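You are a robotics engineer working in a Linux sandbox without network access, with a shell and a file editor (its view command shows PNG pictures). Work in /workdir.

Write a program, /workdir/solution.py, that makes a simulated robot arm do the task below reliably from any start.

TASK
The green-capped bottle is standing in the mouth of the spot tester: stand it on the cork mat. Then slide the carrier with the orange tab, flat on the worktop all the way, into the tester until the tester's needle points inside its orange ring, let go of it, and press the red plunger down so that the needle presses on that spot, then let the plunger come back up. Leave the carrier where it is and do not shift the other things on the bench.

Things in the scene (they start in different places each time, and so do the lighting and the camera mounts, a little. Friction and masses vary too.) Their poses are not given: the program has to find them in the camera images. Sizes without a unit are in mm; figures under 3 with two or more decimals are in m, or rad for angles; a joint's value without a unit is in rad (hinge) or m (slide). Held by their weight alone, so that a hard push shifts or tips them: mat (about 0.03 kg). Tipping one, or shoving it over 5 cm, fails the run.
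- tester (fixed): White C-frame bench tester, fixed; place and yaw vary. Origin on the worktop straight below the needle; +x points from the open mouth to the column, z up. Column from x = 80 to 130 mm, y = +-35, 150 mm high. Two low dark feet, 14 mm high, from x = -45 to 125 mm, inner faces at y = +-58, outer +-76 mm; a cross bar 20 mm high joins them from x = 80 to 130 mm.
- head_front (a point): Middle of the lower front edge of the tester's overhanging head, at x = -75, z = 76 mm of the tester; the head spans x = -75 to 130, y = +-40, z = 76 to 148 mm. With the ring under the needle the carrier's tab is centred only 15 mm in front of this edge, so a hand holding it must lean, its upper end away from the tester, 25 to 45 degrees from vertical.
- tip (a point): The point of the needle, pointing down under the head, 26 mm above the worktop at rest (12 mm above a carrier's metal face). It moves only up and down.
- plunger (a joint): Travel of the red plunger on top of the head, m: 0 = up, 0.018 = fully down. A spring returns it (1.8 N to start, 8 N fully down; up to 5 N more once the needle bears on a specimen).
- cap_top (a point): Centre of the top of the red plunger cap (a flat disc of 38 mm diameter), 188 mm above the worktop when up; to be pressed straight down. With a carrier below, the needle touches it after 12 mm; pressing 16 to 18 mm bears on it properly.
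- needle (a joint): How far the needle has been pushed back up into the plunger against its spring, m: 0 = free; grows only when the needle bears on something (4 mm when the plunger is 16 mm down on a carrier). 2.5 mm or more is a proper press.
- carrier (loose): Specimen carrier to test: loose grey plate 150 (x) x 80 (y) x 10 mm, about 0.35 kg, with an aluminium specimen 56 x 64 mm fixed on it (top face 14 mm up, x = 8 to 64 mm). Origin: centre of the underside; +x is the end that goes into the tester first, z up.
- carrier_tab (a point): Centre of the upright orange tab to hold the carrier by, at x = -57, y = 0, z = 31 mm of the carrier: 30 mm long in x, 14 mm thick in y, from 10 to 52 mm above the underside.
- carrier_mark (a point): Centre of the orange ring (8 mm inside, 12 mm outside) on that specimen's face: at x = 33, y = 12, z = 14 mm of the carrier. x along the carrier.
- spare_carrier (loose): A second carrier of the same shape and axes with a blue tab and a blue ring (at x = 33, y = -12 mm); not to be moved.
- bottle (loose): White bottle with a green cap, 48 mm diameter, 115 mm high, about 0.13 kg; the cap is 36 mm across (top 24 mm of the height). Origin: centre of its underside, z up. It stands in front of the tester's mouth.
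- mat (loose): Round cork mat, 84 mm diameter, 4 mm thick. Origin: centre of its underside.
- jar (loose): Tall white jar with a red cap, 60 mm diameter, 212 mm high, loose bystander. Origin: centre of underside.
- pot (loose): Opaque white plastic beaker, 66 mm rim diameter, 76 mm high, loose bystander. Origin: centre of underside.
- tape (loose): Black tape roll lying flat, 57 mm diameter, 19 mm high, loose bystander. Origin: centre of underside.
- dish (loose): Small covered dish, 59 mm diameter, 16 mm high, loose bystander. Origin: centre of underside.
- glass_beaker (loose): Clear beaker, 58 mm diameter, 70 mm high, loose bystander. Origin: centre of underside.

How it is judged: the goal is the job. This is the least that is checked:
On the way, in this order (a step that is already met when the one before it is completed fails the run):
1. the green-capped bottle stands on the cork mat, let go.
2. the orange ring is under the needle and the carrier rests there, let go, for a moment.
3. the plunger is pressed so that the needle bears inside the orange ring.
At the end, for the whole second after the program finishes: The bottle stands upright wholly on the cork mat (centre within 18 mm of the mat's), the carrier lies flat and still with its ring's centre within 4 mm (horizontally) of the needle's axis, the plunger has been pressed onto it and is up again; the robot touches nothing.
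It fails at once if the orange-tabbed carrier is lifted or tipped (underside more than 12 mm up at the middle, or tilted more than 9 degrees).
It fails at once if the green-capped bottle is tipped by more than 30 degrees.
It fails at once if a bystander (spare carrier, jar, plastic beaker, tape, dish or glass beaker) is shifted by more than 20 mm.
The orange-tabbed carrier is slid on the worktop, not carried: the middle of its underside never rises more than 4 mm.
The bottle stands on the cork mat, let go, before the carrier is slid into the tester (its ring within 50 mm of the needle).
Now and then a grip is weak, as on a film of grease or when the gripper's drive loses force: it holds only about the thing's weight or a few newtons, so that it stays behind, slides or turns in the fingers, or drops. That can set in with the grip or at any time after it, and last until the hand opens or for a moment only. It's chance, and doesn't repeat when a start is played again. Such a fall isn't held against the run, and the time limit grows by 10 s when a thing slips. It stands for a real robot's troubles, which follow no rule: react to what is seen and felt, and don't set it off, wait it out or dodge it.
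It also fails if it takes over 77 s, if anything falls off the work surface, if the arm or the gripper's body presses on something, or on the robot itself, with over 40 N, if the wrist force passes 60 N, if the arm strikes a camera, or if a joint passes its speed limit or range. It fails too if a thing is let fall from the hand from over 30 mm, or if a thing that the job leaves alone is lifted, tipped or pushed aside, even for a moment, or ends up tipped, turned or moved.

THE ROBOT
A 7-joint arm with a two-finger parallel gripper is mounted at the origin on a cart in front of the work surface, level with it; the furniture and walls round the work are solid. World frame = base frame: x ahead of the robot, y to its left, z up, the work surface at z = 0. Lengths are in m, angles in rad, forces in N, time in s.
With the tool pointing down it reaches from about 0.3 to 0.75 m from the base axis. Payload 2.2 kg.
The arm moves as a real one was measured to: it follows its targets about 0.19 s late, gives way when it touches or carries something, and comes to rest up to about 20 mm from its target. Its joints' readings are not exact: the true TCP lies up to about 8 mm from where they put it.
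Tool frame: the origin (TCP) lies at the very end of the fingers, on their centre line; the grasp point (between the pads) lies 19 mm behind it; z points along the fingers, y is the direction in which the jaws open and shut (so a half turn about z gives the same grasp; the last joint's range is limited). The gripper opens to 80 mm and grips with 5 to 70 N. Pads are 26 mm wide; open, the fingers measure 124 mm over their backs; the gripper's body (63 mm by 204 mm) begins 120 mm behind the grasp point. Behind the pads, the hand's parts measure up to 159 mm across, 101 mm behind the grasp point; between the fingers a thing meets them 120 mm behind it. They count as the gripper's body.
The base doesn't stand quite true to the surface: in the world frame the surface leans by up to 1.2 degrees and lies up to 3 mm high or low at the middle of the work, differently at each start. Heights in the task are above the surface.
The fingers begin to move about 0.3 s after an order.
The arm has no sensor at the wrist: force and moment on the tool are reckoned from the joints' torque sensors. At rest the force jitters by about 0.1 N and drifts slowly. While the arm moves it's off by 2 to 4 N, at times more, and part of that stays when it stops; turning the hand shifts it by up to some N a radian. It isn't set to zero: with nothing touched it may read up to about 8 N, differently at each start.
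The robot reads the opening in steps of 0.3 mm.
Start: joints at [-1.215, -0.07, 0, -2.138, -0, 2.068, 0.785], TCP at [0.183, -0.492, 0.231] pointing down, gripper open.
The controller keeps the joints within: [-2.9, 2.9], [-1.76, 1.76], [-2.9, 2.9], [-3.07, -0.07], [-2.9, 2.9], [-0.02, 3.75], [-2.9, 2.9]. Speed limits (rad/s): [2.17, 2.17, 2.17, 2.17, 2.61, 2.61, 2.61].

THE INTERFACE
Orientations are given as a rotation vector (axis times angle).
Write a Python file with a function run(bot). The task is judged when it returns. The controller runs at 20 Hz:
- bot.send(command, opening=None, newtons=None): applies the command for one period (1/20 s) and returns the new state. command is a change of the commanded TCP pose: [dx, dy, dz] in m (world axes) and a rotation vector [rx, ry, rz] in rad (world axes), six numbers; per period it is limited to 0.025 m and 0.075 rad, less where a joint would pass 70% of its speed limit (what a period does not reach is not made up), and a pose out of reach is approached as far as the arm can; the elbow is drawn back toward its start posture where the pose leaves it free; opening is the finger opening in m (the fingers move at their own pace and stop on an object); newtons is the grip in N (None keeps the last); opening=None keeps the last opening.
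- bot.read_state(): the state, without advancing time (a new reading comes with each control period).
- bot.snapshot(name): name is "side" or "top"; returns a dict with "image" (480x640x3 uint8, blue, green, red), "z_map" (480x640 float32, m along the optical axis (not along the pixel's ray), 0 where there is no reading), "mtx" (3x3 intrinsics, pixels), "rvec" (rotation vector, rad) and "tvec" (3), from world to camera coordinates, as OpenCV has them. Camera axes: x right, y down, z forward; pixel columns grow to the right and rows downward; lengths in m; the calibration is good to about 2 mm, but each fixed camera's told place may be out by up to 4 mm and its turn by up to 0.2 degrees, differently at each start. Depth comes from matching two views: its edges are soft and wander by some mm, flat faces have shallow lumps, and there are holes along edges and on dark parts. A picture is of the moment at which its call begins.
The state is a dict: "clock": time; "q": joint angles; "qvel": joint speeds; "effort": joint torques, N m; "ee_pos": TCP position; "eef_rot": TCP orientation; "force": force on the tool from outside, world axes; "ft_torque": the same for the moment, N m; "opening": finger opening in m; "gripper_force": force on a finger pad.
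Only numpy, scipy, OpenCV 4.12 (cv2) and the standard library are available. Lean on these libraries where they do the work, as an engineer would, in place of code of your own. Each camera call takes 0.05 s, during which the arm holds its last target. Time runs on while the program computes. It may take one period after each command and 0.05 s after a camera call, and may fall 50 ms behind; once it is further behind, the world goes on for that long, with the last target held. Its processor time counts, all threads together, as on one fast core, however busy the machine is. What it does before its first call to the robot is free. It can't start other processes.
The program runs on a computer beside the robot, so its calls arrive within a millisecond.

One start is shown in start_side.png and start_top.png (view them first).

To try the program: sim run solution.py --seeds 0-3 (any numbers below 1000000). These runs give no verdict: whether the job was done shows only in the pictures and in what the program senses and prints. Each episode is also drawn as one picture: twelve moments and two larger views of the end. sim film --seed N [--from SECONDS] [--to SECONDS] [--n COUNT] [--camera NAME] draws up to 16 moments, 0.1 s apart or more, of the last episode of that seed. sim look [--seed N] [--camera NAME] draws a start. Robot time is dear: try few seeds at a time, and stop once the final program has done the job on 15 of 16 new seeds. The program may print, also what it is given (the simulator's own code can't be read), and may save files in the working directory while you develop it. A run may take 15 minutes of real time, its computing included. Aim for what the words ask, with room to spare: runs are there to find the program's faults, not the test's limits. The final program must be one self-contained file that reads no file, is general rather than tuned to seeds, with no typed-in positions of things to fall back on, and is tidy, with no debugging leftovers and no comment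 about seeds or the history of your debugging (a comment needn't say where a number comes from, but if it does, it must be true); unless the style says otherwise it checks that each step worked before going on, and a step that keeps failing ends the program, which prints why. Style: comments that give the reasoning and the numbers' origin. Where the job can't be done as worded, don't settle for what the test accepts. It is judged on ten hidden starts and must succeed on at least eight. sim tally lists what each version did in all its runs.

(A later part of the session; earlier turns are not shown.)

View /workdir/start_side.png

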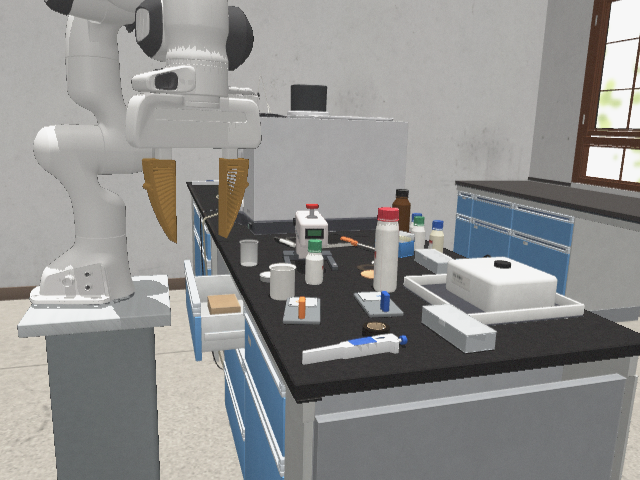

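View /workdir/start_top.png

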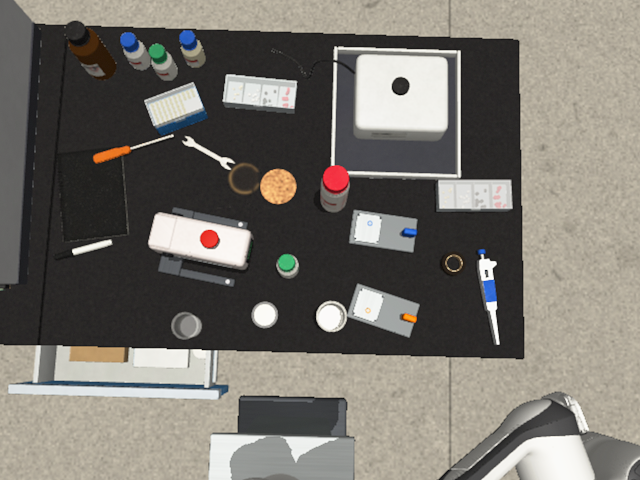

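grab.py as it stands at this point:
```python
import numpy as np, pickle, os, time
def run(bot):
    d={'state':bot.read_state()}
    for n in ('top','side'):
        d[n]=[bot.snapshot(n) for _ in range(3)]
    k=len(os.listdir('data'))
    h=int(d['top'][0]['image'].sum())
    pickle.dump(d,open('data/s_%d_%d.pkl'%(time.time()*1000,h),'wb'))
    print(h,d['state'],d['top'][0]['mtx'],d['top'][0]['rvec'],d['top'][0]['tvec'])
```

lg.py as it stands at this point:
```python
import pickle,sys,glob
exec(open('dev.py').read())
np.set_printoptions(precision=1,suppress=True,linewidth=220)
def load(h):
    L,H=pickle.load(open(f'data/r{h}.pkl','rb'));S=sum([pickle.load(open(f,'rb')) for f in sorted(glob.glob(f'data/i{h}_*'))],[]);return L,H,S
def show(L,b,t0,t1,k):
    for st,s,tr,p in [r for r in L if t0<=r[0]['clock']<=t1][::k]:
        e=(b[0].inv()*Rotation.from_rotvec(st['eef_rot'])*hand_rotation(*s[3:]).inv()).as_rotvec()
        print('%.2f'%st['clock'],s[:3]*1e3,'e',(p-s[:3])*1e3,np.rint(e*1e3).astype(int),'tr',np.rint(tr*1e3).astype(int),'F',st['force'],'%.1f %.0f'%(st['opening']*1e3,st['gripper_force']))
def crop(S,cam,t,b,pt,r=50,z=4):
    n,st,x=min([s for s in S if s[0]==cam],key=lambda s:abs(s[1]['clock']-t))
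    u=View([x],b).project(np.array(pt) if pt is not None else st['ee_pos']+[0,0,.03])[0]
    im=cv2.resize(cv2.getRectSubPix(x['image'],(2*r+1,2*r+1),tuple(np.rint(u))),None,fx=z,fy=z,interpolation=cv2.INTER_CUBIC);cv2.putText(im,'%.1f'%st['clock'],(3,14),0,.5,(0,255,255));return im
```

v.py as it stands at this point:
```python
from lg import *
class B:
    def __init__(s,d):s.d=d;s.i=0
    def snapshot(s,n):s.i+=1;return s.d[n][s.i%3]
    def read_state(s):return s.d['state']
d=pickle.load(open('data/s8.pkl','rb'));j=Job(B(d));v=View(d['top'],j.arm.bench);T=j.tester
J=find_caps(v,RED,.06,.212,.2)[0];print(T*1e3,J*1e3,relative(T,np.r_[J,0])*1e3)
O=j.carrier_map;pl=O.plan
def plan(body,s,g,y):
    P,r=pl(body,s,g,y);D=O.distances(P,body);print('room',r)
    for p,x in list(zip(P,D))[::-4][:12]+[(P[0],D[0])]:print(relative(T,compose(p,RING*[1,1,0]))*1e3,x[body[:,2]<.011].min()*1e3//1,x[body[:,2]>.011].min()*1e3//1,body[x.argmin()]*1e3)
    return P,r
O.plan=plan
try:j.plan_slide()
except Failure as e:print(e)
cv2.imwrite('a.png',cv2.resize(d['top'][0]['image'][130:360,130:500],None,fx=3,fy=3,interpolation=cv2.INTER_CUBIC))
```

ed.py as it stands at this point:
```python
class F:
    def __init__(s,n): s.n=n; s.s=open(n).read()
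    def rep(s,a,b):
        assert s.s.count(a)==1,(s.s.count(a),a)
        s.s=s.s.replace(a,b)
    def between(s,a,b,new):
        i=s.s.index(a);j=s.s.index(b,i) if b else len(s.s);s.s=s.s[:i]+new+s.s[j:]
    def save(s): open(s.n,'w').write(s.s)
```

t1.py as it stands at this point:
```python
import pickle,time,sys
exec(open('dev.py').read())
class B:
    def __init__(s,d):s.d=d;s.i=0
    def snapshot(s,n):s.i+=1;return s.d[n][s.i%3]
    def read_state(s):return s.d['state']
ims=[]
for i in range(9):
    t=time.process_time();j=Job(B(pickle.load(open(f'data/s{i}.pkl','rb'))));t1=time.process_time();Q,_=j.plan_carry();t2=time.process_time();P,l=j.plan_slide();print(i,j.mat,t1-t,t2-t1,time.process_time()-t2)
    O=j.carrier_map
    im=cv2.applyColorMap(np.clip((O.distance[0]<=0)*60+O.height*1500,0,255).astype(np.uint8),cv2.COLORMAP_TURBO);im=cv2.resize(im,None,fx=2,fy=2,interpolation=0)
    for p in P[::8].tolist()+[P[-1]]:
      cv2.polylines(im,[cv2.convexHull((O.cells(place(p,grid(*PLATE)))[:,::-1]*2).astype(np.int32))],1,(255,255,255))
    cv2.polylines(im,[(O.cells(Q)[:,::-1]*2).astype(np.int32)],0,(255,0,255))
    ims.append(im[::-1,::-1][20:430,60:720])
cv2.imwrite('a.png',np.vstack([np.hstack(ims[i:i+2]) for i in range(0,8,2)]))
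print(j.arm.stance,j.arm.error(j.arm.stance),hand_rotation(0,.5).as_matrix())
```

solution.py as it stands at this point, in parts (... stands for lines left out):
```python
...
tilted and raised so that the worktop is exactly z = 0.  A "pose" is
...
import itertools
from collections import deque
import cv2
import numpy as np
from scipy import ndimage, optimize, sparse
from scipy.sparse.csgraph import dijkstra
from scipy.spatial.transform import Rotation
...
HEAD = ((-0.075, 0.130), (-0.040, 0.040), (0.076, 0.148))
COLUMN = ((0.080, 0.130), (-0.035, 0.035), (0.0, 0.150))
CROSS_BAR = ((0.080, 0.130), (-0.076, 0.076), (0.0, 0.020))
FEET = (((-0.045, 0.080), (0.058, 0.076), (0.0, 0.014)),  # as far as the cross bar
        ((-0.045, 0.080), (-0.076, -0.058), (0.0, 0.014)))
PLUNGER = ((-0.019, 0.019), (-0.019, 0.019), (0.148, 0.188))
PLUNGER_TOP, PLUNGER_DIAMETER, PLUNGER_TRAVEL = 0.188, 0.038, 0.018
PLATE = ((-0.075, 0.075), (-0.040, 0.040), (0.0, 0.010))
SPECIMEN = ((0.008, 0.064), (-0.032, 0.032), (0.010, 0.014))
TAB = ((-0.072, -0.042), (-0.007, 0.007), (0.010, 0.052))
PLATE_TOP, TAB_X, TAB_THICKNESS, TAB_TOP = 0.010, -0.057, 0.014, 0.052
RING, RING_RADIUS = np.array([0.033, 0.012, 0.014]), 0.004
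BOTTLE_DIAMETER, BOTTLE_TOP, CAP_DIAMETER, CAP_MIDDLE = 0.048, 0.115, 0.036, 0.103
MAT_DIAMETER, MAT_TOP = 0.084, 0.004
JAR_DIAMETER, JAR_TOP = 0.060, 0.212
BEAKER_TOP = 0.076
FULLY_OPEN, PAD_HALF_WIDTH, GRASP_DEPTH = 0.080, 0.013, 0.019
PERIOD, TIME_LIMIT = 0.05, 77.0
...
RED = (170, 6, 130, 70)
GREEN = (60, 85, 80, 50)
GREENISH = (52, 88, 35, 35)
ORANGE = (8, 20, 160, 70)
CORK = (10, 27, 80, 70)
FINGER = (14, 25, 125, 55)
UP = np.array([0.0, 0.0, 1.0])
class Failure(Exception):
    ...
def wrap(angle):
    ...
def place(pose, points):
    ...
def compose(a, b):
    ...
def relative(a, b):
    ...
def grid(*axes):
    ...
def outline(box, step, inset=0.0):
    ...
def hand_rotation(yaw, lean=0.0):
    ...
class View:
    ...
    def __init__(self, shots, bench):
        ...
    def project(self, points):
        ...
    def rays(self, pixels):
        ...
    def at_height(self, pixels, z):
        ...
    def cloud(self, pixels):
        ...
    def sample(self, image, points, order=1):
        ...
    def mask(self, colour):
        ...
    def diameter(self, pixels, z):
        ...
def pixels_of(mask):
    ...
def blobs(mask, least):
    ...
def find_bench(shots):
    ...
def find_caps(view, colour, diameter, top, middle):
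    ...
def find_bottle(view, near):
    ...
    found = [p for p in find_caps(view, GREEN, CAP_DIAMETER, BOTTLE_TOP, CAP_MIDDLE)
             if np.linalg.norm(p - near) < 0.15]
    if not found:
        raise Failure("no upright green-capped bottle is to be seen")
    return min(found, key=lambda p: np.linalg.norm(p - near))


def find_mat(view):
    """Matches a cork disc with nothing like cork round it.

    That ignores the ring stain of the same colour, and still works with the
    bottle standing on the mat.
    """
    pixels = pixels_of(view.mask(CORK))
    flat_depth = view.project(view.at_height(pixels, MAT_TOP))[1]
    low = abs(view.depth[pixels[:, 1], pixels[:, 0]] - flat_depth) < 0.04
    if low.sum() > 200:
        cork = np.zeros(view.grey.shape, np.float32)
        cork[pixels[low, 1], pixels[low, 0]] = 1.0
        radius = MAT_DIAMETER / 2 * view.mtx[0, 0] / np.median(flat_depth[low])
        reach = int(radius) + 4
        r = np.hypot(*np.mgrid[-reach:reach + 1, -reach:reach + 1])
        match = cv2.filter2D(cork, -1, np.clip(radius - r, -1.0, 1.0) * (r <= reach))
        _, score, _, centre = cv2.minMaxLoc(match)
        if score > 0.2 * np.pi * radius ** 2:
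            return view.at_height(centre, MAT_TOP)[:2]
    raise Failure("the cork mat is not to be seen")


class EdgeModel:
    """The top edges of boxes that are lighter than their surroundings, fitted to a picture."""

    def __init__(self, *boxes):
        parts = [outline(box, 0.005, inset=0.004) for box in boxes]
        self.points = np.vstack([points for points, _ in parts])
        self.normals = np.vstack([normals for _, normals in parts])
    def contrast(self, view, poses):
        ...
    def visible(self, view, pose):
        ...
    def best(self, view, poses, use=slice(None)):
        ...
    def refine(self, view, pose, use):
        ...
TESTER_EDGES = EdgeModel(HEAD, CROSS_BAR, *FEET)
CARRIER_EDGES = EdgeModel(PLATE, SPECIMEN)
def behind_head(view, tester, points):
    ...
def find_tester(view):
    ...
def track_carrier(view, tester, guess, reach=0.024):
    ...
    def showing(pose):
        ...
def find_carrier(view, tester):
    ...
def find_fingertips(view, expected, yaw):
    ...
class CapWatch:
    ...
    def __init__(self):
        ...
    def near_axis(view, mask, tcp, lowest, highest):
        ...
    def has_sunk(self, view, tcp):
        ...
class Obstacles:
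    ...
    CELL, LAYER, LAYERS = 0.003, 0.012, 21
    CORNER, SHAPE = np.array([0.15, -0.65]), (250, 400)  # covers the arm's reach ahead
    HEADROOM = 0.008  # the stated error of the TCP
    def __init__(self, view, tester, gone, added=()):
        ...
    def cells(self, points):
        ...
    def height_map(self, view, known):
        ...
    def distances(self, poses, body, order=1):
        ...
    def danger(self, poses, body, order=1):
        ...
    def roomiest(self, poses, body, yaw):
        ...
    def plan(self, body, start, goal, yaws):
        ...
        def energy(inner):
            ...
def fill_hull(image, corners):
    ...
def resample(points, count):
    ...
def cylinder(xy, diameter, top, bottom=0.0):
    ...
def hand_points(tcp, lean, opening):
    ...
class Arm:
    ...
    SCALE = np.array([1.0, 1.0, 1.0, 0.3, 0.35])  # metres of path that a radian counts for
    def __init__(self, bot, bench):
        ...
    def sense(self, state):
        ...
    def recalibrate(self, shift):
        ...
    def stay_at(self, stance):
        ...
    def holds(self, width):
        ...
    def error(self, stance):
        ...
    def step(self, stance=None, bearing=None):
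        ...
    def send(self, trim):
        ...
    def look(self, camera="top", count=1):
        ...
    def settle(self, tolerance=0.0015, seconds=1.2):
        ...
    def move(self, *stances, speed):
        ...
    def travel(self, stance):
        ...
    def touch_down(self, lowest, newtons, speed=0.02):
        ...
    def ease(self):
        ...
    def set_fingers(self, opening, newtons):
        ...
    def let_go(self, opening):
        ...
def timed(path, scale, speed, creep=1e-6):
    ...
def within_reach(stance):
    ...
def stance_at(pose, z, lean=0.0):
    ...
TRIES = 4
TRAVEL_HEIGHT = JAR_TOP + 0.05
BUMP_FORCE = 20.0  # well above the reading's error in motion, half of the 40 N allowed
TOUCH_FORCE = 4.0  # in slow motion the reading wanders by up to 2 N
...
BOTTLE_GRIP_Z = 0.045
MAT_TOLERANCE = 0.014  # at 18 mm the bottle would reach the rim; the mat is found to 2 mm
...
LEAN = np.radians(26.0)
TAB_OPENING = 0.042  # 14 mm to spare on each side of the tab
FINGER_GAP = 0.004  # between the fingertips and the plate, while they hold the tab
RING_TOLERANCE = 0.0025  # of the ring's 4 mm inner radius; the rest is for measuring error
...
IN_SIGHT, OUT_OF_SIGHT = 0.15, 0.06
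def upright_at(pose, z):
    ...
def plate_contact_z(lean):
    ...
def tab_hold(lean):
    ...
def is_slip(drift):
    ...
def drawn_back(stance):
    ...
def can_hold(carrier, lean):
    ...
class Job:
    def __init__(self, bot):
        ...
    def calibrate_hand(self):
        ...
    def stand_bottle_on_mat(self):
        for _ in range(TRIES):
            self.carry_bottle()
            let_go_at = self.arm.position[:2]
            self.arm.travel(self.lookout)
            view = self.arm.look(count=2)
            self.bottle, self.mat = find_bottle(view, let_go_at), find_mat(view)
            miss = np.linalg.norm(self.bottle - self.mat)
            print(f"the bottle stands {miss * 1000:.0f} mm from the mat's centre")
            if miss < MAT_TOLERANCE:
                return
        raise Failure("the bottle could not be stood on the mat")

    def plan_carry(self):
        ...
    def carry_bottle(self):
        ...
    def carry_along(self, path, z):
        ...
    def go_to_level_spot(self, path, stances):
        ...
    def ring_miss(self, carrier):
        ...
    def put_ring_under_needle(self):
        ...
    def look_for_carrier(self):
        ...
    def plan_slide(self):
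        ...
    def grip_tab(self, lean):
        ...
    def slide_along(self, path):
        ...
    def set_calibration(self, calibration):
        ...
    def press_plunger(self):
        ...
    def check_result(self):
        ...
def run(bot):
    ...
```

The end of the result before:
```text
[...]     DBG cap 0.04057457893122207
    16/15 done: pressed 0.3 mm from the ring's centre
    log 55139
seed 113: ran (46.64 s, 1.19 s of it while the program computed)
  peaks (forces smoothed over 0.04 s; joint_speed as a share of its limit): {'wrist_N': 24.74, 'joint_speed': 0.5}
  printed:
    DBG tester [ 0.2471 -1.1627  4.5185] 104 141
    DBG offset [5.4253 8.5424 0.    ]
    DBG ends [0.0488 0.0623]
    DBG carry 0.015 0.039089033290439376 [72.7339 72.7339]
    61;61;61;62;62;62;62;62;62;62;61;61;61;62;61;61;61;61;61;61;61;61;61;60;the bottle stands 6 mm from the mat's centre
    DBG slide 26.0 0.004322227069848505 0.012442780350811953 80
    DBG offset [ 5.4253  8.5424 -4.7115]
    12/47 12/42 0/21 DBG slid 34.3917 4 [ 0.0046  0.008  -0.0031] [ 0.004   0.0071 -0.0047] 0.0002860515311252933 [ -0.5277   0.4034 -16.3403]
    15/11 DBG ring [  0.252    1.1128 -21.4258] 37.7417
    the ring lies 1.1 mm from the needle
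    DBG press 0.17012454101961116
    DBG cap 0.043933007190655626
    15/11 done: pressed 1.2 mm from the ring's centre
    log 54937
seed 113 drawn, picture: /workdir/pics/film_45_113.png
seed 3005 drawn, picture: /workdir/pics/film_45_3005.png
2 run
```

```bash
cd /workdir; md5sum solution.py; sim run solution.py --seeds 4000-4003 | grep -v "drawn\|printed"; sim run solution.py --seeds 4004-4007 | grep -v "drawn\|printed"
```

```text
10477e88fc18cb18c282a9d369fea54f  solution.py
seed 4000: ran (59.96 s, 1.61 s of it while the program computed)
  peaks (forces smoothed over 0.04 s; joint_speed as a share of its limit): {'wrist_N': 24.97, 'joint_speed': 0.35}
    the bottle slipped; setting it down to grip it again
    the bottle stands 288 mm from the mat's centre
    the bottle stands 5 mm from the mat's centre
    the ring lies 1.6 mm from the needle
    done: pressed 1.6 mm from the ring's centre
seed 4001: ran (55.57 s, 1.12 s of it while the program computed)
  peaks (forces smoothed over 0.04 s; joint_speed as a share of its limit): {'wrist_N': 24.11, 'joint_speed': 0.47}
    the bottle slipped; setting it down to grip it again
    the bottle stands 221 mm from the mat's centre
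    the bottle stands 3 mm from the mat's centre
    the ring lies 1.0 mm from the needle
    done: pressed 1.0 mm from the ring's centre
seed 4002: ran (69.9 s, 2.4 s of it while the program computed)
  peaks (forces smoothed over 0.04 s; joint_speed as a share of its limit): {'wrist_N': 25.25, 'joint_speed': 0.44}
    the bottle slipped; setting it down to grip it again
    the bottle stands 270 mm from the mat's centre
    the bottle stands 5 mm from the mat's centre
    the ring lies 327.2 mm from the needle
    the ring lies 1.3 mm from the needle
    done: pressed 1.3 mm from the ring's centre
seed 4003: ran (56.73 s, 2.33 s of it while the program computed)
  peaks (forces smoothed over 0.04 s; joint_speed as a share of its limit): {'wrist_N': 25.34, 'joint_speed': 0.36}
    the bottle stands 2 mm from the mat's centre
    the ring lies 263.9 mm from the needle
    the ring lies 1.0 mm from the needle
    done: pressed 1.0 mm from the ring's centre
4 run
seed 4004: ran (60.4 s, 2.15 s of it while the program computed)
  peaks (forces smoothed over 0.04 s; joint_speed as a share of its limit): {'wrist_N': 26.56, 'joint_speed': 0.42}
    the bottle stands 8 mm from the mat's centre
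    the ring lies 276.3 mm from the needle
    the ring lies 0.6 mm from the needle
    done: pressed 0.6 mm from the ring's centre
seed 4005: ran (51.04 s, 1.99 s of it while the program computed)
  peaks (forces smoothed over 0.04 s; joint_speed as a share of its limit): {'wrist_N': 26.52, 'joint_speed': 0.46}
    the bottle stands 8 mm from the mat's centre
    the ring lies 2.1 mm from the needle
    done: pressed 2.0 mm from the ring's centre
seed 4006: ran (58.6 s, 2.05 s of it while the program computed)
  peaks (forces smoothed over 0.04 s; joint_speed as a share of its limit): {'wrist_N': 23.58, 'joint_speed': 0.43}
    the bottle stands 8 mm from the mat's centre
    the ring lies 298.5 mm from the needle
    the ring lies 0.7 mm from the needle
    done: pressed 0.7 mm from the ring's centre
seed 4007: ran (49.65 s, 1.2 s of it while the program computed)
  peaks (forces smoothed over 0.04 s; joint_speed as a share of its limit): {'wrist_N': 24.36, 'joint_speed': 0.47}
    the bottle stands 3 mm from the mat's centre
    the ring lies 0.9 mm from the needle
    done: pressed 0.9 mm from the ring's centre
4 run
```

```bash
cd /workdir; for s in 4000 4001 4002; do p=$(sim film --seed $s --from 7.5 --to 13 --n 12 --camera side | awk '/picture/{print $2}'); cp $p looks/f$s.png; done; python3 - <<'E'
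import cv2,numpy as np
R=[]
for s in (4000,4001,4002):
    im=cv2.imread(f'looks/f{s}.png');print(im.shape);H,W=im.shape[:2]
    c=4 if abs(W/4/(H/3)-4/3)<.05 else 3;r=12//c;w,h=W//c,H//r
    t=[cv2.resize(im[i*h:(i+1)*h,j*w:(j+1)*w][int(.38*h):int(.68*h),int(.40*w):int(.60*w)],(256,288),interpolation=cv2.INTER_CUBIC) for i in range(r) for j in range(c)]
    R+=[np.hstack(t[:6]),np.hstack(t[6:])]
cv2.imwrite('a.png',np.vstack(R))
E
```

View /workdir/a.png

```text
(675, 1200, 3)
(675, 1200, 3)
(675, 1200, 3)
```

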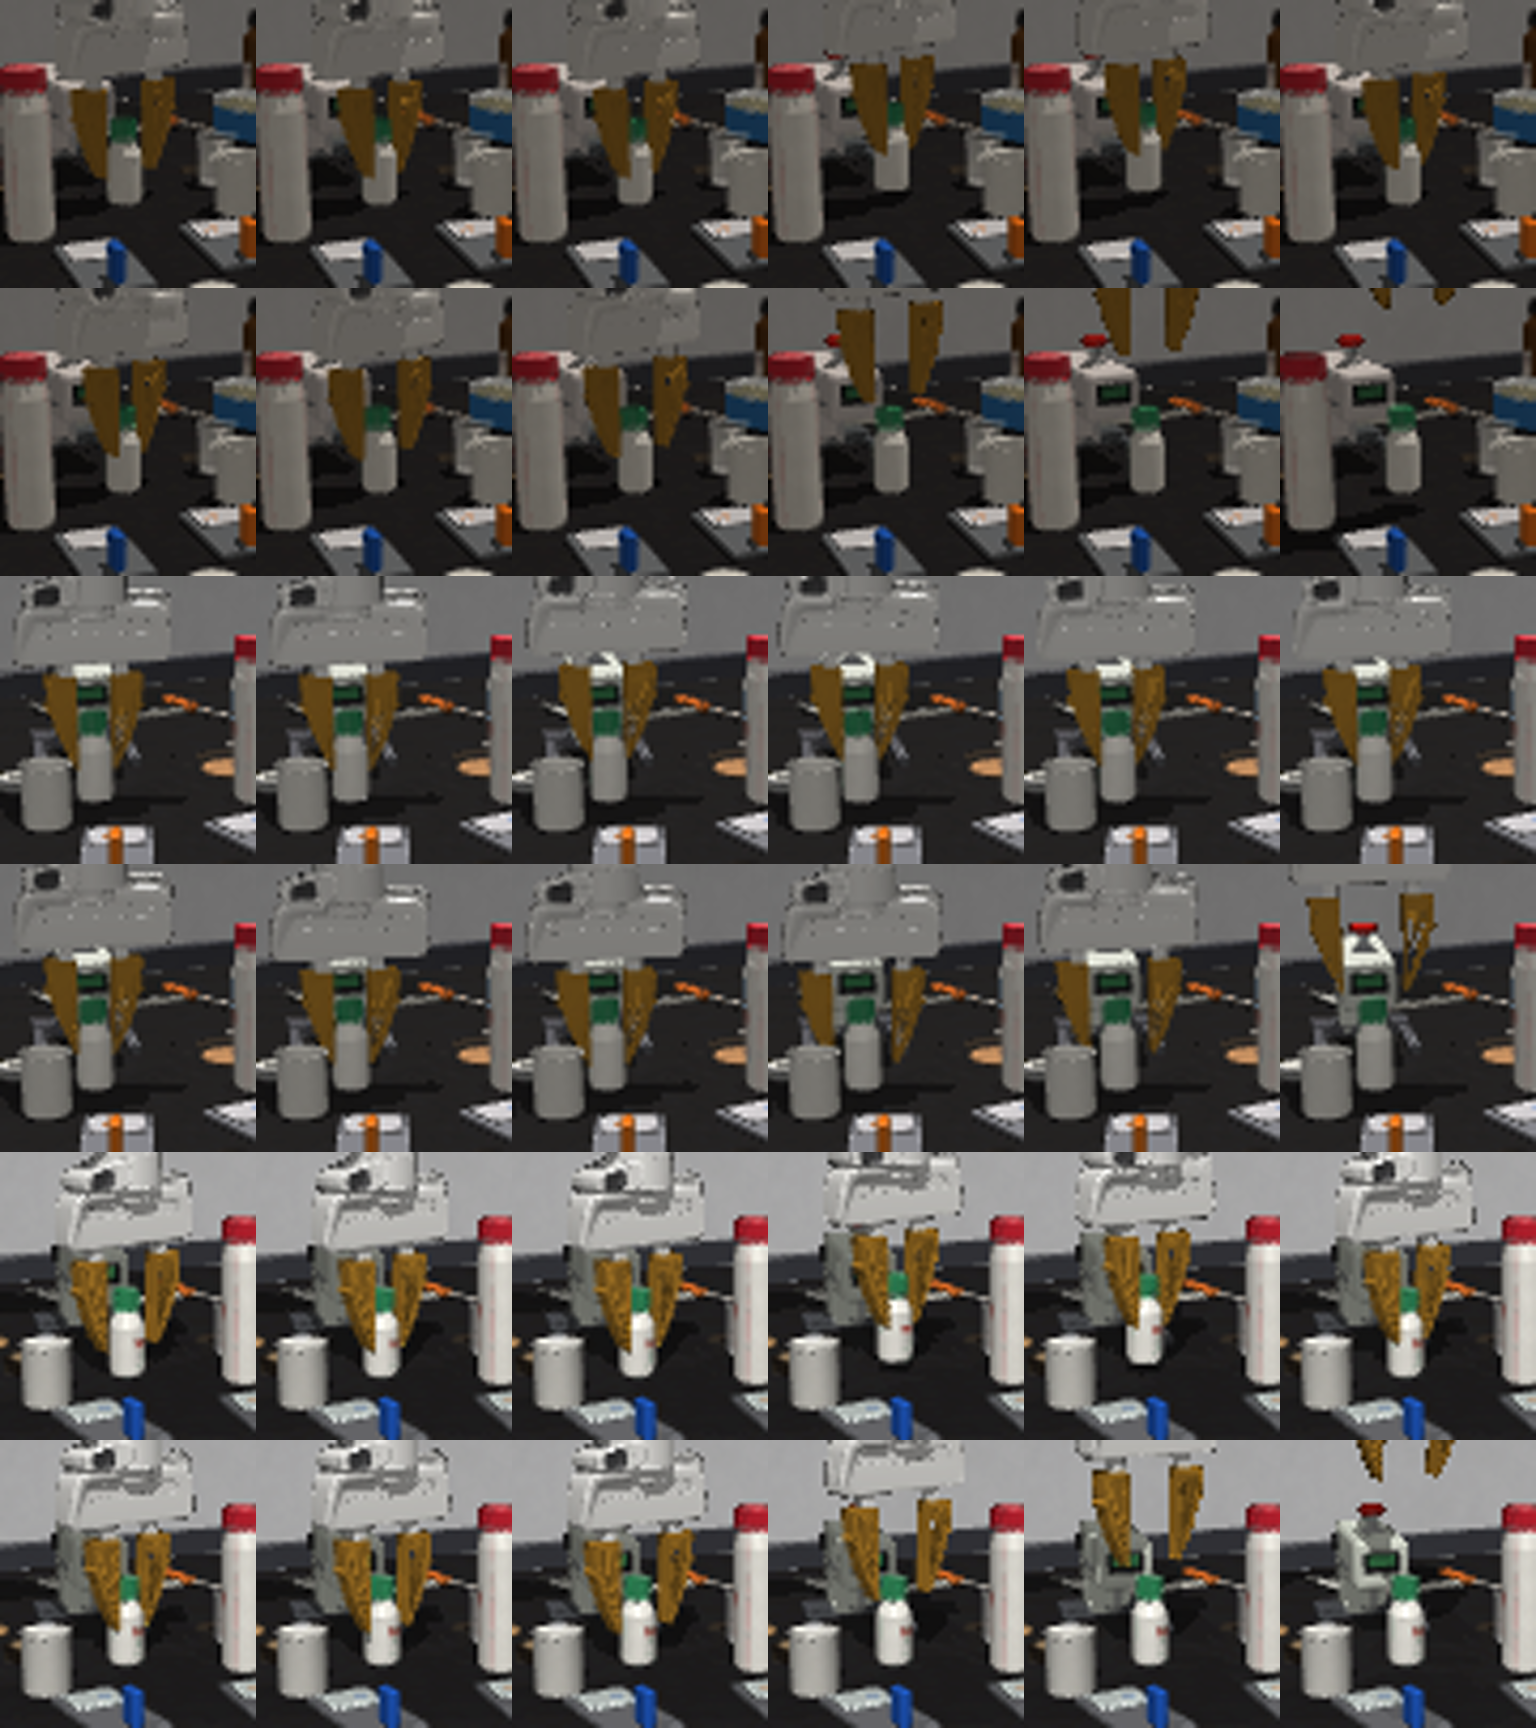

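```bash
cd /workdir; sim run solution.py --seeds 4008-4011 | grep -v "drawn\|printed"; sim run solution.py --seeds 4012-4015 | grep -v "drawn\|printed"
```

```text
seed 4008: ran (51.57 s, 1.87 s of it while the program computed)
  peaks (forces smoothed over 0.04 s; joint_speed as a share of its limit): {'wrist_N': 25.96, 'joint_speed': 0.36}
    the bottle stands 5 mm from the mat's centre
    the ring lies 0.6 mm from the needle
    done: pressed 0.6 mm from the ring's centre
seed 4009: ran (46.16 s, 1.06 s of it while the program computed)
  peaks (forces smoothed over 0.04 s; joint_speed as a share of its limit): {'wrist_N': 27.03, 'joint_speed': 0.52}
    the bottle stands 4 mm from the mat's centre
    the ring lies 0.6 mm from the needle
    done: pressed 0.6 mm from the ring's centre
seed 4010: ran (48.07 s, 1.32 s of it while the program computed)
  peaks (forces smoothed over 0.04 s; joint_speed as a share of its limit): {'wrist_N': 27.36, 'joint_speed': 0.4}
    the bottle stands 6 mm from the mat's centre
    the ring lies 1.3 mm from the needle
    done: pressed 1.4 mm from the ring's centre
seed 4011: ran (47.67 s, 1.02 s of it while the program computed)
  peaks (forces smoothed over 0.04 s; joint_speed as a share of its limit): {'wrist_N': 25.21, 'joint_speed': 0.47}
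    the bottle stands 2 mm from the mat's centre
    the ring lies 0.6 mm from the needle
    done: pressed 0.6 mm from the ring's centre
4 run
seed 4012: ran (79.28 s, 2.08 s of it while the program computed)
  peaks (forces smoothed over 0.04 s; joint_speed as a share of its limit): {'wrist_N': 15.03, 'joint_speed': 0.62}
    the bottle stands 435 mm from the mat's centre
    the bottle stands 349 mm from the mat's centre
    the fingers have no hold on the bottle
    the bottle stands 339 mm from the mat's centre
    the bottle stands 25 mm from the mat's centre
    stopped: the bottle could not be stood on the mat
seed 4013: ran (45.08 s, 1.28 s of it while the program computed)
  peaks (forces smoothed over 0.04 s; joint_speed as a share of its limit): {'wrist_N': 25.92, 'joint_speed': 0.46}
    the bottle stands 2 mm from the mat's centre
    the ring lies 1.1 mm from the needle
    done: pressed 1.1 mm from the ring's centre
seed 4014: ran (61.39 s, 1.69 s of it while the program computed)
  peaks (forces smoothed over 0.04 s; joint_speed as a share of its limit): {'wrist_N': 24.21, 'joint_speed': 0.35}
    the bottle slipped; setting it down to grip it again
    the bottle stands 291 mm from the mat's centre
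    the bottle stands 4 mm from the mat's centre
    the ring lies 0.6 mm from the needle
    done: pressed 0.7 mm from the ring's centre
seed 4015: ran (71.05 s, 2.95 s of it while the program computed)
  peaks (forces smoothed over 0.04 s; joint_speed as a share of its limit): {'wrist_N': 25.76, 'joint_speed': 0.42}
    the bottle slipped; setting it down to grip it again
    the bottle stands 343 mm from the mat's centre
    the bottle stands 6 mm from the mat's centre
    the ring lies 271.2 mm from the needle
    the ring lies 1.2 mm from the needle
    done: pressed 0.9 mm from the ring's centre
4 run
```

```bash
cd /workdir; cp pics/film_*_4012.png b.png; sim run grab.py --seeds 4012 | head -1; mv data/s_*.pkl data/s9.pkl; cat > v.py <<'E'
from lg import *
d=pickle.load(open('data/s9.pkl','rb'));b=find_bench(d['top']);v=View(d['top'],b);m=find_mat(v);print(m*1e3,find_tester(v)*1e3,b[0].as_rotvec(True))
im=d['top'][0]['image'].copy();cv2.drawMarker(im,tuple(v.project(np.r_[m,0])[0].astype(int).tolist()),(255,0,255))
cv2.imwrite('a.png',np.hstack([im,cv2.cvtColor(v.mask(CORK),cv2.COLOR_GRAY2BGR)]))
E
python3 v.py
```

View /workdir/b.png

View /workdir/a.png

```text
seed 4012: ran (1.6 s)
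DBG tester [ 0.1 -1.   4.9] 120 143
[384.5 250.6] [ 558.8  148.3 1408.8] [0.2 0.6 0. ]
```

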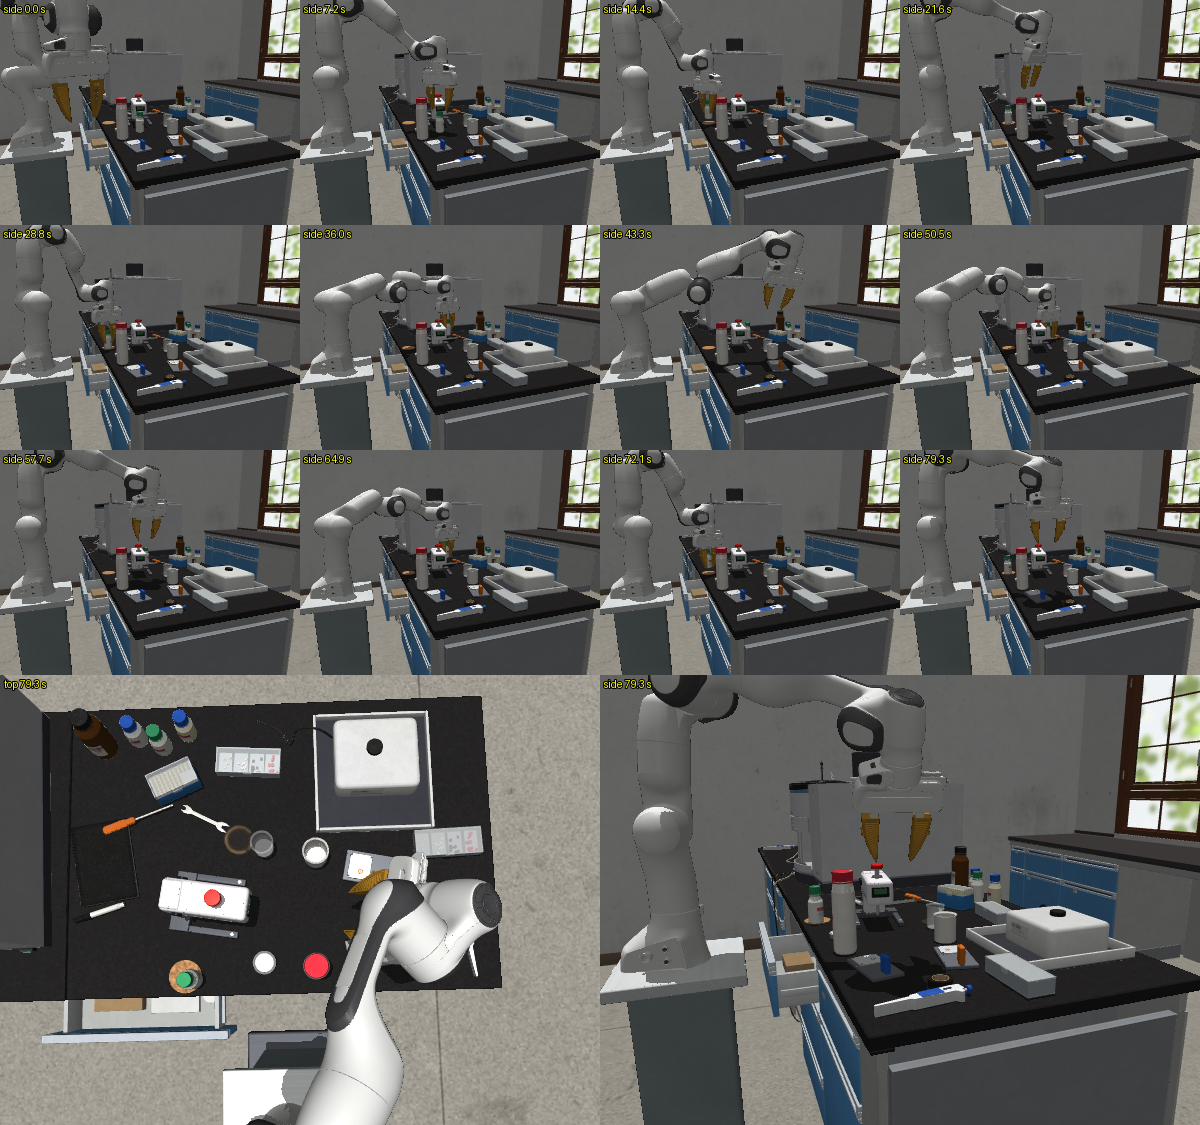

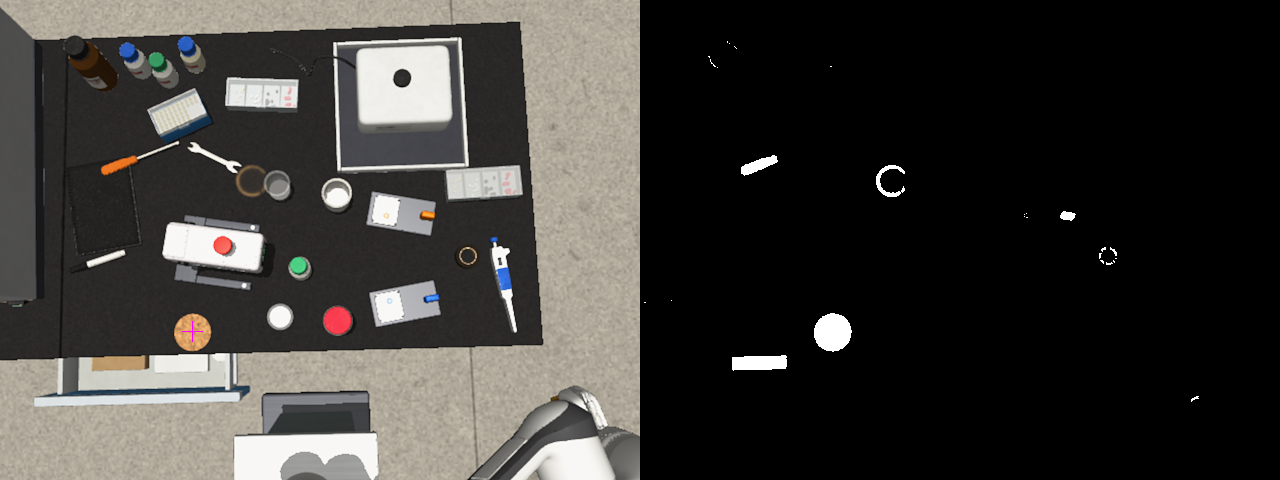

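```bash
cd /workdir; python3 - <<'E'
from ed import F
f=F('dev.py')
f.between("def find_mat","class EdgeModel",'''def find_mat(view, near=None):
    """Matches a cork disc with nothing like cork round it, which rules out the ring stain.

    With the bottle on it, only a quarter of the cork may show.  So once the mat
    is known, it is sought only `near` that place, within the 5 cm it may shift.
    """
    # Cork's saturation is about 135; the tab and the screwdriver have over 200.
    pixels = pixels_of((view.mask(CORK) > 0) & (view.hsv[..., 1] < 190))
    flat = view.at_height(pixels, MAT_TOP)
    flat_depth = view.project(flat)[1]
    keep = abs(view.depth[pixels[:, 1], pixels[:, 0]] - flat_depth) < 0.04
    if near is not None:  # depth is no help here, as it smears the bottle over the cork
        keep = np.linalg.norm(flat[:, :2] - near, axis=1) < MAT_DIAMETER / 2 + 0.05
    if keep.any():
        cork = np.zeros(view.grey.shape, np.float32)
        cork[pixels[keep, 1], pixels[keep, 0]] = 1.0
        radius = MAT_DIAMETER / 2 * view.mtx[0, 0] / np.median(flat_depth[keep])
        reach = int(radius) + 4
        r = np.hypot(*np.mgrid[-reach:reach + 1, -reach:reach + 1])
        match = cv2.filter2D(cork, -1, np.clip(radius - r, -1.0, 1.0) * (r <= reach))
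        _, score, _, centre = cv2.minMaxLoc(match)
        if score > (0.5 if near is None else 0.1) * np.pi * radius ** 2:
            return view.at_height(centre, MAT_TOP)[:2]
    raise Failure("the cork mat is not to be seen")


''')
f.rep("let_go_at), find_mat(view)","let_go_at), find_mat(view, self.mat)")
f.save()
E
grep -v DBG dev.py > solution.py; awk 'length>100' solution.py; cat > v.py <<'E'
from lg import *
for i in range(10):
  d=pickle.load(open(f'data/s{i}.pkl','rb'));print(find_mat(View(d['top'],find_bench(d['top'])))*1e3,end=' ')
for h in (55139,54937):
  L,H,S=load(h);b=find_bench([s[2] for s in S[:5]]);m=find_mat(View([s[2] for s in S[:5]],b));print('\nre-look',(find_mat(View([S[-5][2]],b),m)-m)*1e3)
o=[]
for f in sorted(glob.glob('looks/t*')):
  v=View.__new__(View);v.hsv=cv2.cvtColor(cv2.imread(f),cv2.COLOR_BGR2HSV);o.append(max(len(p) for p in blobs(((v.mask(CORK)>0)&(v.hsv[...,1]<190)),20) if np.ptp(p[:,1])>30))
print(o)
E
python3 v.py; sim run solution.py --seeds 4012 | grep -v "drawn\|printed"
```

```text
[709.   32.8] [381.3 223.8] [710.2  42.2] [385.7 240.9] [386.7 219.9] [710.1  34.1] [711.4  29.7] [708.8  33.9] [707.2  33. ] [384.5 250.6] 
re-look [ 0.  -2.3]

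re-look [-2.4 -0.1]
[1324, 1141, 1073, 1056, 1089, 1059, 1065, 1141, 1071, 1200, 1058, 1178, 1072, 1069, 1349, 1151, 1387, 1091, 1301, 1142, 1098, 1133, 1081, 1159, 1063, 1132, 1360, 1080, 1159, 1190]
seed 4012: ran (51.95 s, 1.85 s of it while the program computed)
  peaks (forces smoothed over 0.04 s; joint_speed as a share of its limit): {'wrist_N': 25.46, 'joint_speed': 0.52}
    the bottle stands 6 mm from the mat's centre
    the ring lies 0.6 mm from the needle
    done: pressed 0.7 mm from the ring's centre
1 run
```

```bash
cd /workdir; md5sum solution.py; for r in 5000-5003 5004-5007; do sim run solution.py --seeds $r | grep -v "drawn\|printed" | sed 's/peaks (.*)://'; done
```

```text
6f1d5dedc7e143137d0633d8a4f2c764  solution.py
seed 5000: ran (49.71 s, 1.21 s of it while the program computed)
   {'wrist_N': 25.92, 'joint_speed': 0.33}
    the bottle stands 6 mm from the mat's centre
    the ring lies 1.6 mm from the needle
    done: pressed 1.6 mm from the ring's centre
seed 5001: ran (60.19 s, 1.59 s of it while the program computed)
   {'wrist_N': 26.11, 'joint_speed': 0.42}
    the bottle slipped; setting it down to grip it again
    the bottle stands 249 mm from the mat's centre
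    the bottle stands 5 mm from the mat's centre
    the ring lies 0.7 mm from the needle
    done: pressed 0.7 mm from the ring's centre
seed 5002: ran (59.71 s, 2.31 s of it while the program computed)
   {'wrist_N': 25.91, 'joint_speed': 0.44}
    the bottle stands 4 mm from the mat's centre
    the ring lies 297.3 mm from the needle
    the ring lies 1.9 mm from the needle
    done: pressed 1.9 mm from the ring's centre
seed 5003: ran (50.45 s, 1.3 s of it while the program computed)
   {'wrist_N': 26.35, 'joint_speed': 0.43}
    the bottle stands 4 mm from the mat's centre
    the ring lies 0.2 mm from the needle
    done: pressed 0.2 mm from the ring's centre
4 run
seed 5004: ran (46.28 s, 1.58 s of it while the program computed)
   {'wrist_N': 26.58, 'joint_speed': 0.32}
    the bottle stands 3 mm from the mat's centre
    the ring lies 0.4 mm from the needle
    done: pressed 0.6 mm from the ring's centre
seed 5005: ran (59.64 s, 1.89 s of it while the program computed)
   {'wrist_N': 25.66, 'joint_speed': 0.3}
    the bottle stands 7 mm from the mat's centre
    the carrier is no longer held
    the ring lies 359.8 mm from the needle
    the ring lies 1.4 mm from the needle
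    done: pressed 1.4 mm from the ring's centre
seed 5006: ran (45.15 s, 1.7 s of it while the program computed)
   {'wrist_N': 25.81, 'joint_speed': 0.35}
    the bottle stands 2 mm from the mat's centre
    the ring lies 1.2 mm from the needle
    done: pressed 1.2 mm from the ring's centre
seed 5007: ran (44.78 s, 0.97 s of it while the program computed)
   {'wrist_N': 25.66, 'joint_speed': 0.3}
    the bottle stands 4 mm from the mat's centre
    the ring lies 0.7 mm from the needle
    done: pressed 0.9 mm from the ring's centre
4 run
```

```bash
cd /workdir; for r in 5008-5011 5012-5015; do sim run solution.py --seeds $r | grep -v "drawn\|printed" | sed 's/peaks (.*)://'; done; sim film --seed 5000 --from 0 --to 99 --n 2 --camera top
```

```text
seed 5008: ran (47.99 s, 1.54 s of it while the program computed)
   {'wrist_N': 27.77, 'joint_speed': 0.32}
    the bottle stands 5 mm from the mat's centre
    the ring lies 1.5 mm from the needle
    done: pressed 1.6 mm from the ring's centre
seed 5009: ran (52.03 s, 1.73 s of it while the program computed)
   {'wrist_N': 25.93, 'joint_speed': 0.44}
    the bottle stands 3 mm from the mat's centre
    the ring lies 0.2 mm from the needle
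    done: pressed 0.2 mm from the ring's centre
seed 5010: ran (87.08 s, 3.82 s of it while the program computed)
   {'wrist_N': 23.72, 'joint_speed': 0.46}
    the bottle slipped; setting it down to grip it again
    the bottle stands 294 mm from the mat's centre
    the bottle stands 5 mm from the mat's centre
    the carrier is no longer held
    the ring lies 354.9 mm from the needle
    the ring lies 263.0 mm from the needle
    the carrier slipped in the fingers
    the ring lies 64.4 mm from the needle
    the ring lies 0.3 mm from the needle
    done: pressed 0.3 mm from the ring's centre
seed 5011: ran (56.43 s, 1.88 s of it while the program computed)
   {'wrist_N': 25.9, 'joint_speed': 0.45}
    the bottle stands 7 mm from the mat's centre
    the ring lies 278.2 mm from the needle
    the ring lies 1.7 mm from the needle
    done: pressed 1.7 mm from the ring's centre
4 run
seed 5012: ran (49.39 s, 1.34 s of it while the program computed)
   {'wrist_N': 25.1, 'joint_speed': 0.35}
    the bottle stands 6 mm from the mat's centre
    the ring lies 0.7 mm from the needle
    done: pressed 0.7 mm from the ring's centre
seed 5013: ran (45.47 s, 0.97 s of it while the program computed)
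   {'wrist_N': 24.58, 'joint_speed': 0.54}
    the bottle stands 2 mm from the mat's centre
    the ring lies 0.6 mm from the needle
    done: pressed 0.7 mm from the ring's centre
seed 5014: ran (49.25 s, 1.2 s of it while the program computed)
   {'wrist_N': 26.07, 'joint_speed': 0.39}
    the bottle stands 5 mm from the mat's centre
    the ring lies 1.2 mm from the needle
    done: pressed 1.2 mm from the ring's centre
seed 5015: ran (49.78 s, 1.57 s of it while the program computed)
   {'wrist_N': 26.1, 'joint_speed': 0.41}
    the bottle stands 9 mm from the mat's centre
    the ring lies 1.8 mm from the needle
    done: pressed 1.8 mm from the ring's centre
4 run
picture: /workdir/pics/part_4_5000.png
```

```bash
cd /workdir; for s in $(seq 5000 5015); do p=$(sim film --seed $s --from 0 --to 99 --n 2 --camera top | awk '/picture/{print $2}'); cp $p looks/e$s.png; done; python3 - <<'E'
import cv2,numpy as np
T=[]
for s in range(5000,5016):
    im=cv2.imread(f'looks/e{s}.png',0);H=im.shape[0];w=H*4//3;a,z=im[:,:w],im[:,w:2*w]
    o=cv2.resize(np.dstack([z,z,a])[int(.27*H):int(.78*H),int(.2*w):int(.8*w)],(450,288),interpolation=cv2.INTER_CUBIC);o=cv2.convertScaleAbs(o,alpha=1.25);cv2.putText(o,str(s),(3,14),0,.5,(0,255,255));T.append(o)
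print(im.shape);cv2.imwrite('a.png',np.vstack([np.hstack(T[i:i+4]) for i in range(0,16,4)]))
E
sim tally | tail -22; md5sum solution.py; grep -n -i "dbg\|seed\|pickle\|open(" solution.py; wc -l solution.py
```

View /workdir/a.png

```text
(450, 1200)
versions 1-4: 13 runs
version 5, try.py: 2 runs, on seeds 2-3; peak wrist force 7 N, highest fall 0 mm, largest shift of a thing to be left alone 0 mm
version 6, try.py: 2 runs, on seeds 2,6; peak wrist force 23 N, highest fall 0 mm, largest shift of a thing to be left alone 1 mm
version 7, try.py: 1 runs, on seeds 6; peak wrist force 24 N, highest fall 0 mm, largest shift of a thing to be left alone 1 mm
version 8, try.py: 4 runs, on seeds 10-13; peak wrist force 24 N, highest fall 0 mm, largest shift of a thing to be left alone 1 mm
version 9, try.py: 1 runs, on seeds 5; peak wrist force 24 N, highest fall 0 mm, largest shift of a thing to be left alone 0 mm
version 10, try.py: 4 runs, on seeds 106,108,115,119; peak wrist force 24 N, highest fall 0 mm, largest shift of a thing to be left alone 0 mm
version 11, solution.py: 4 runs, on seeds 2000-2003; peak wrist force 26 N, highest fall 0 mm, largest shift of a thing to be left alone 1 mm
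version 12, try.py: 3 runs, on seeds 2,12,2001; peak wrist force 2 N, highest fall 0 mm, largest shift of a thing to be left alone 1 mm
version 13, solution.py: 10 runs, on seeds 3000-3009; peak wrist force 27 N, highest fall 0 mm, largest shift of a thing to be left alone 1 mm
version 14, try.py: 2 runs, on seeds 113,3005; peak wrist force 25 N, highest fall 0 mm, largest shift of a thing to be left alone 0 mm
version 15, solution.py: 16 runs, on seeds 4000-4015; peak wrist force 27 N, highest fall 5 mm, largest shift of a thing to be left alone 1 mm
version 16, solution.py as it stands: 17 runs, on seeds 4012,5000-5015; peak wrist force 28 N, highest fall 0 mm, largest shift of a thing to be left alone 1 mm
6f1d5dedc7e143137d0633d8a4f2c764  solution.py
1174 solution.py
```

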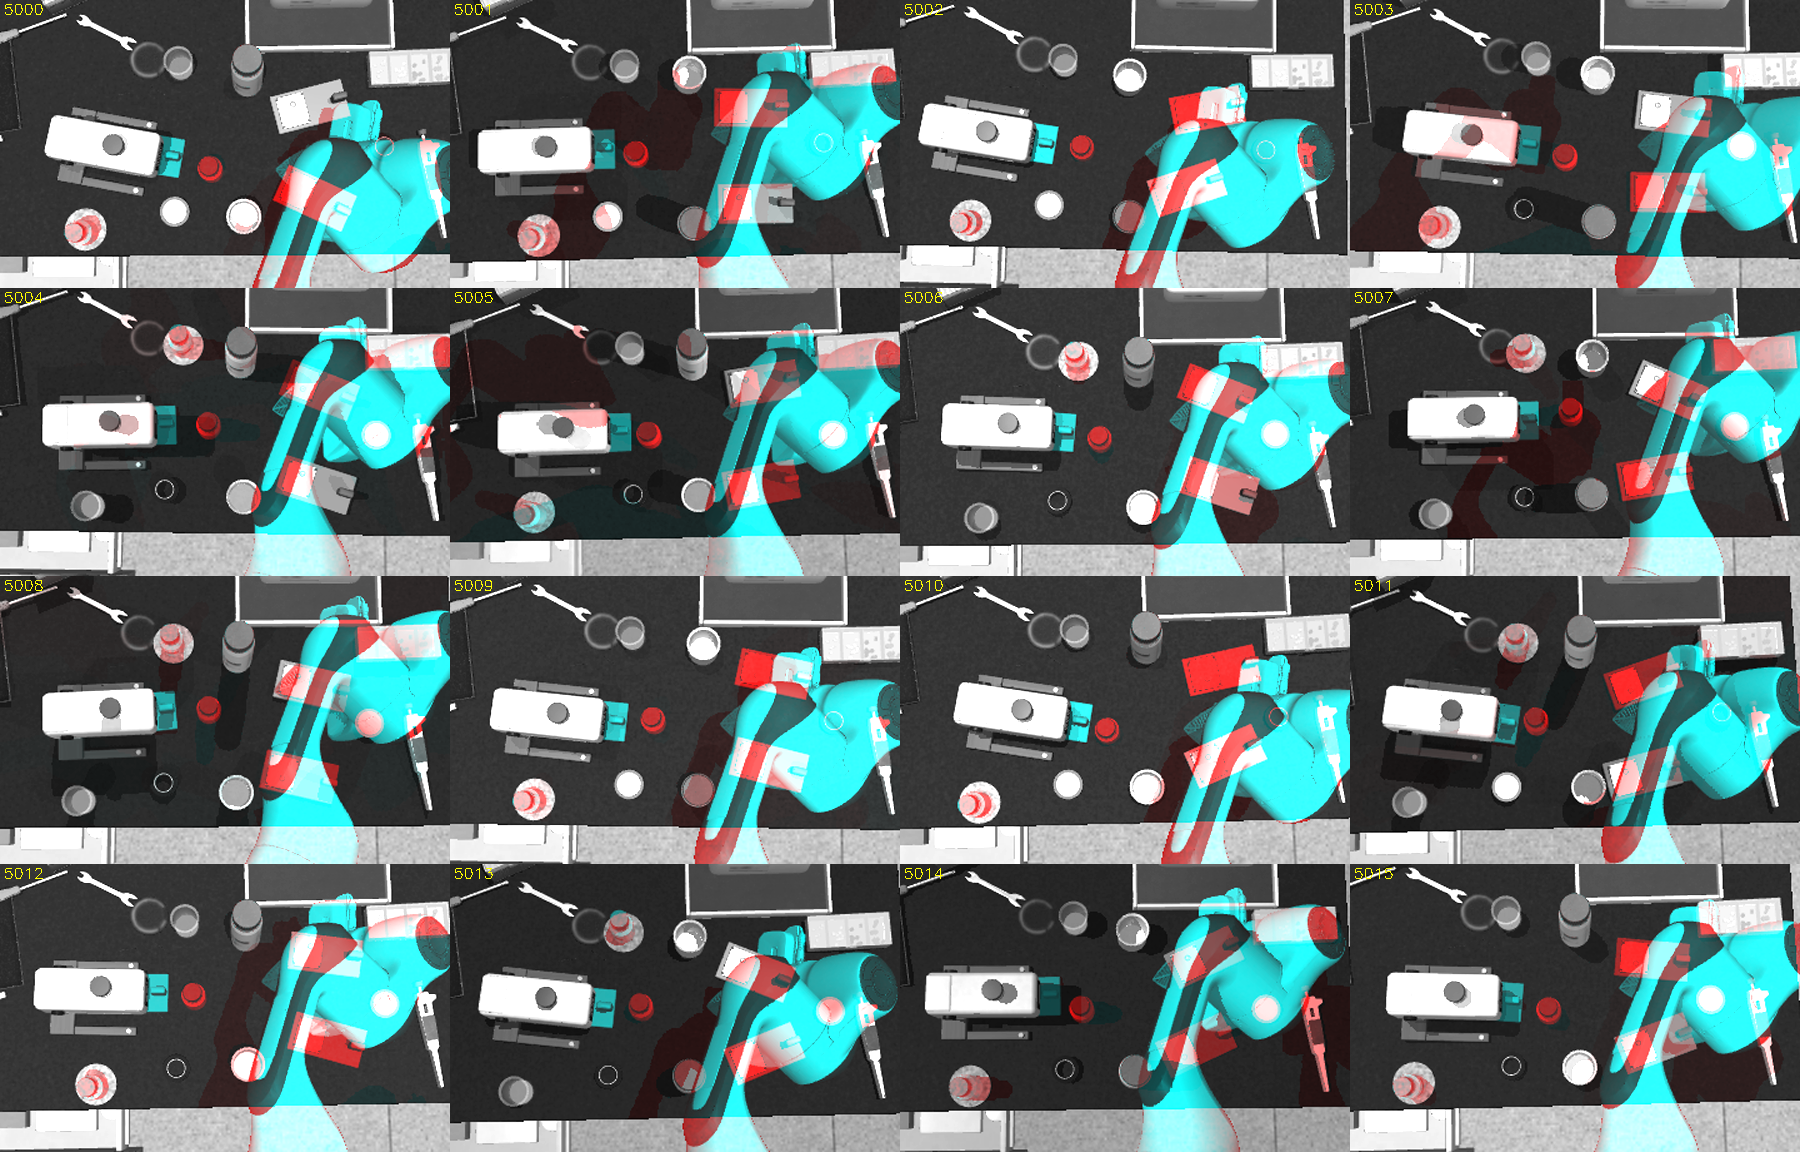

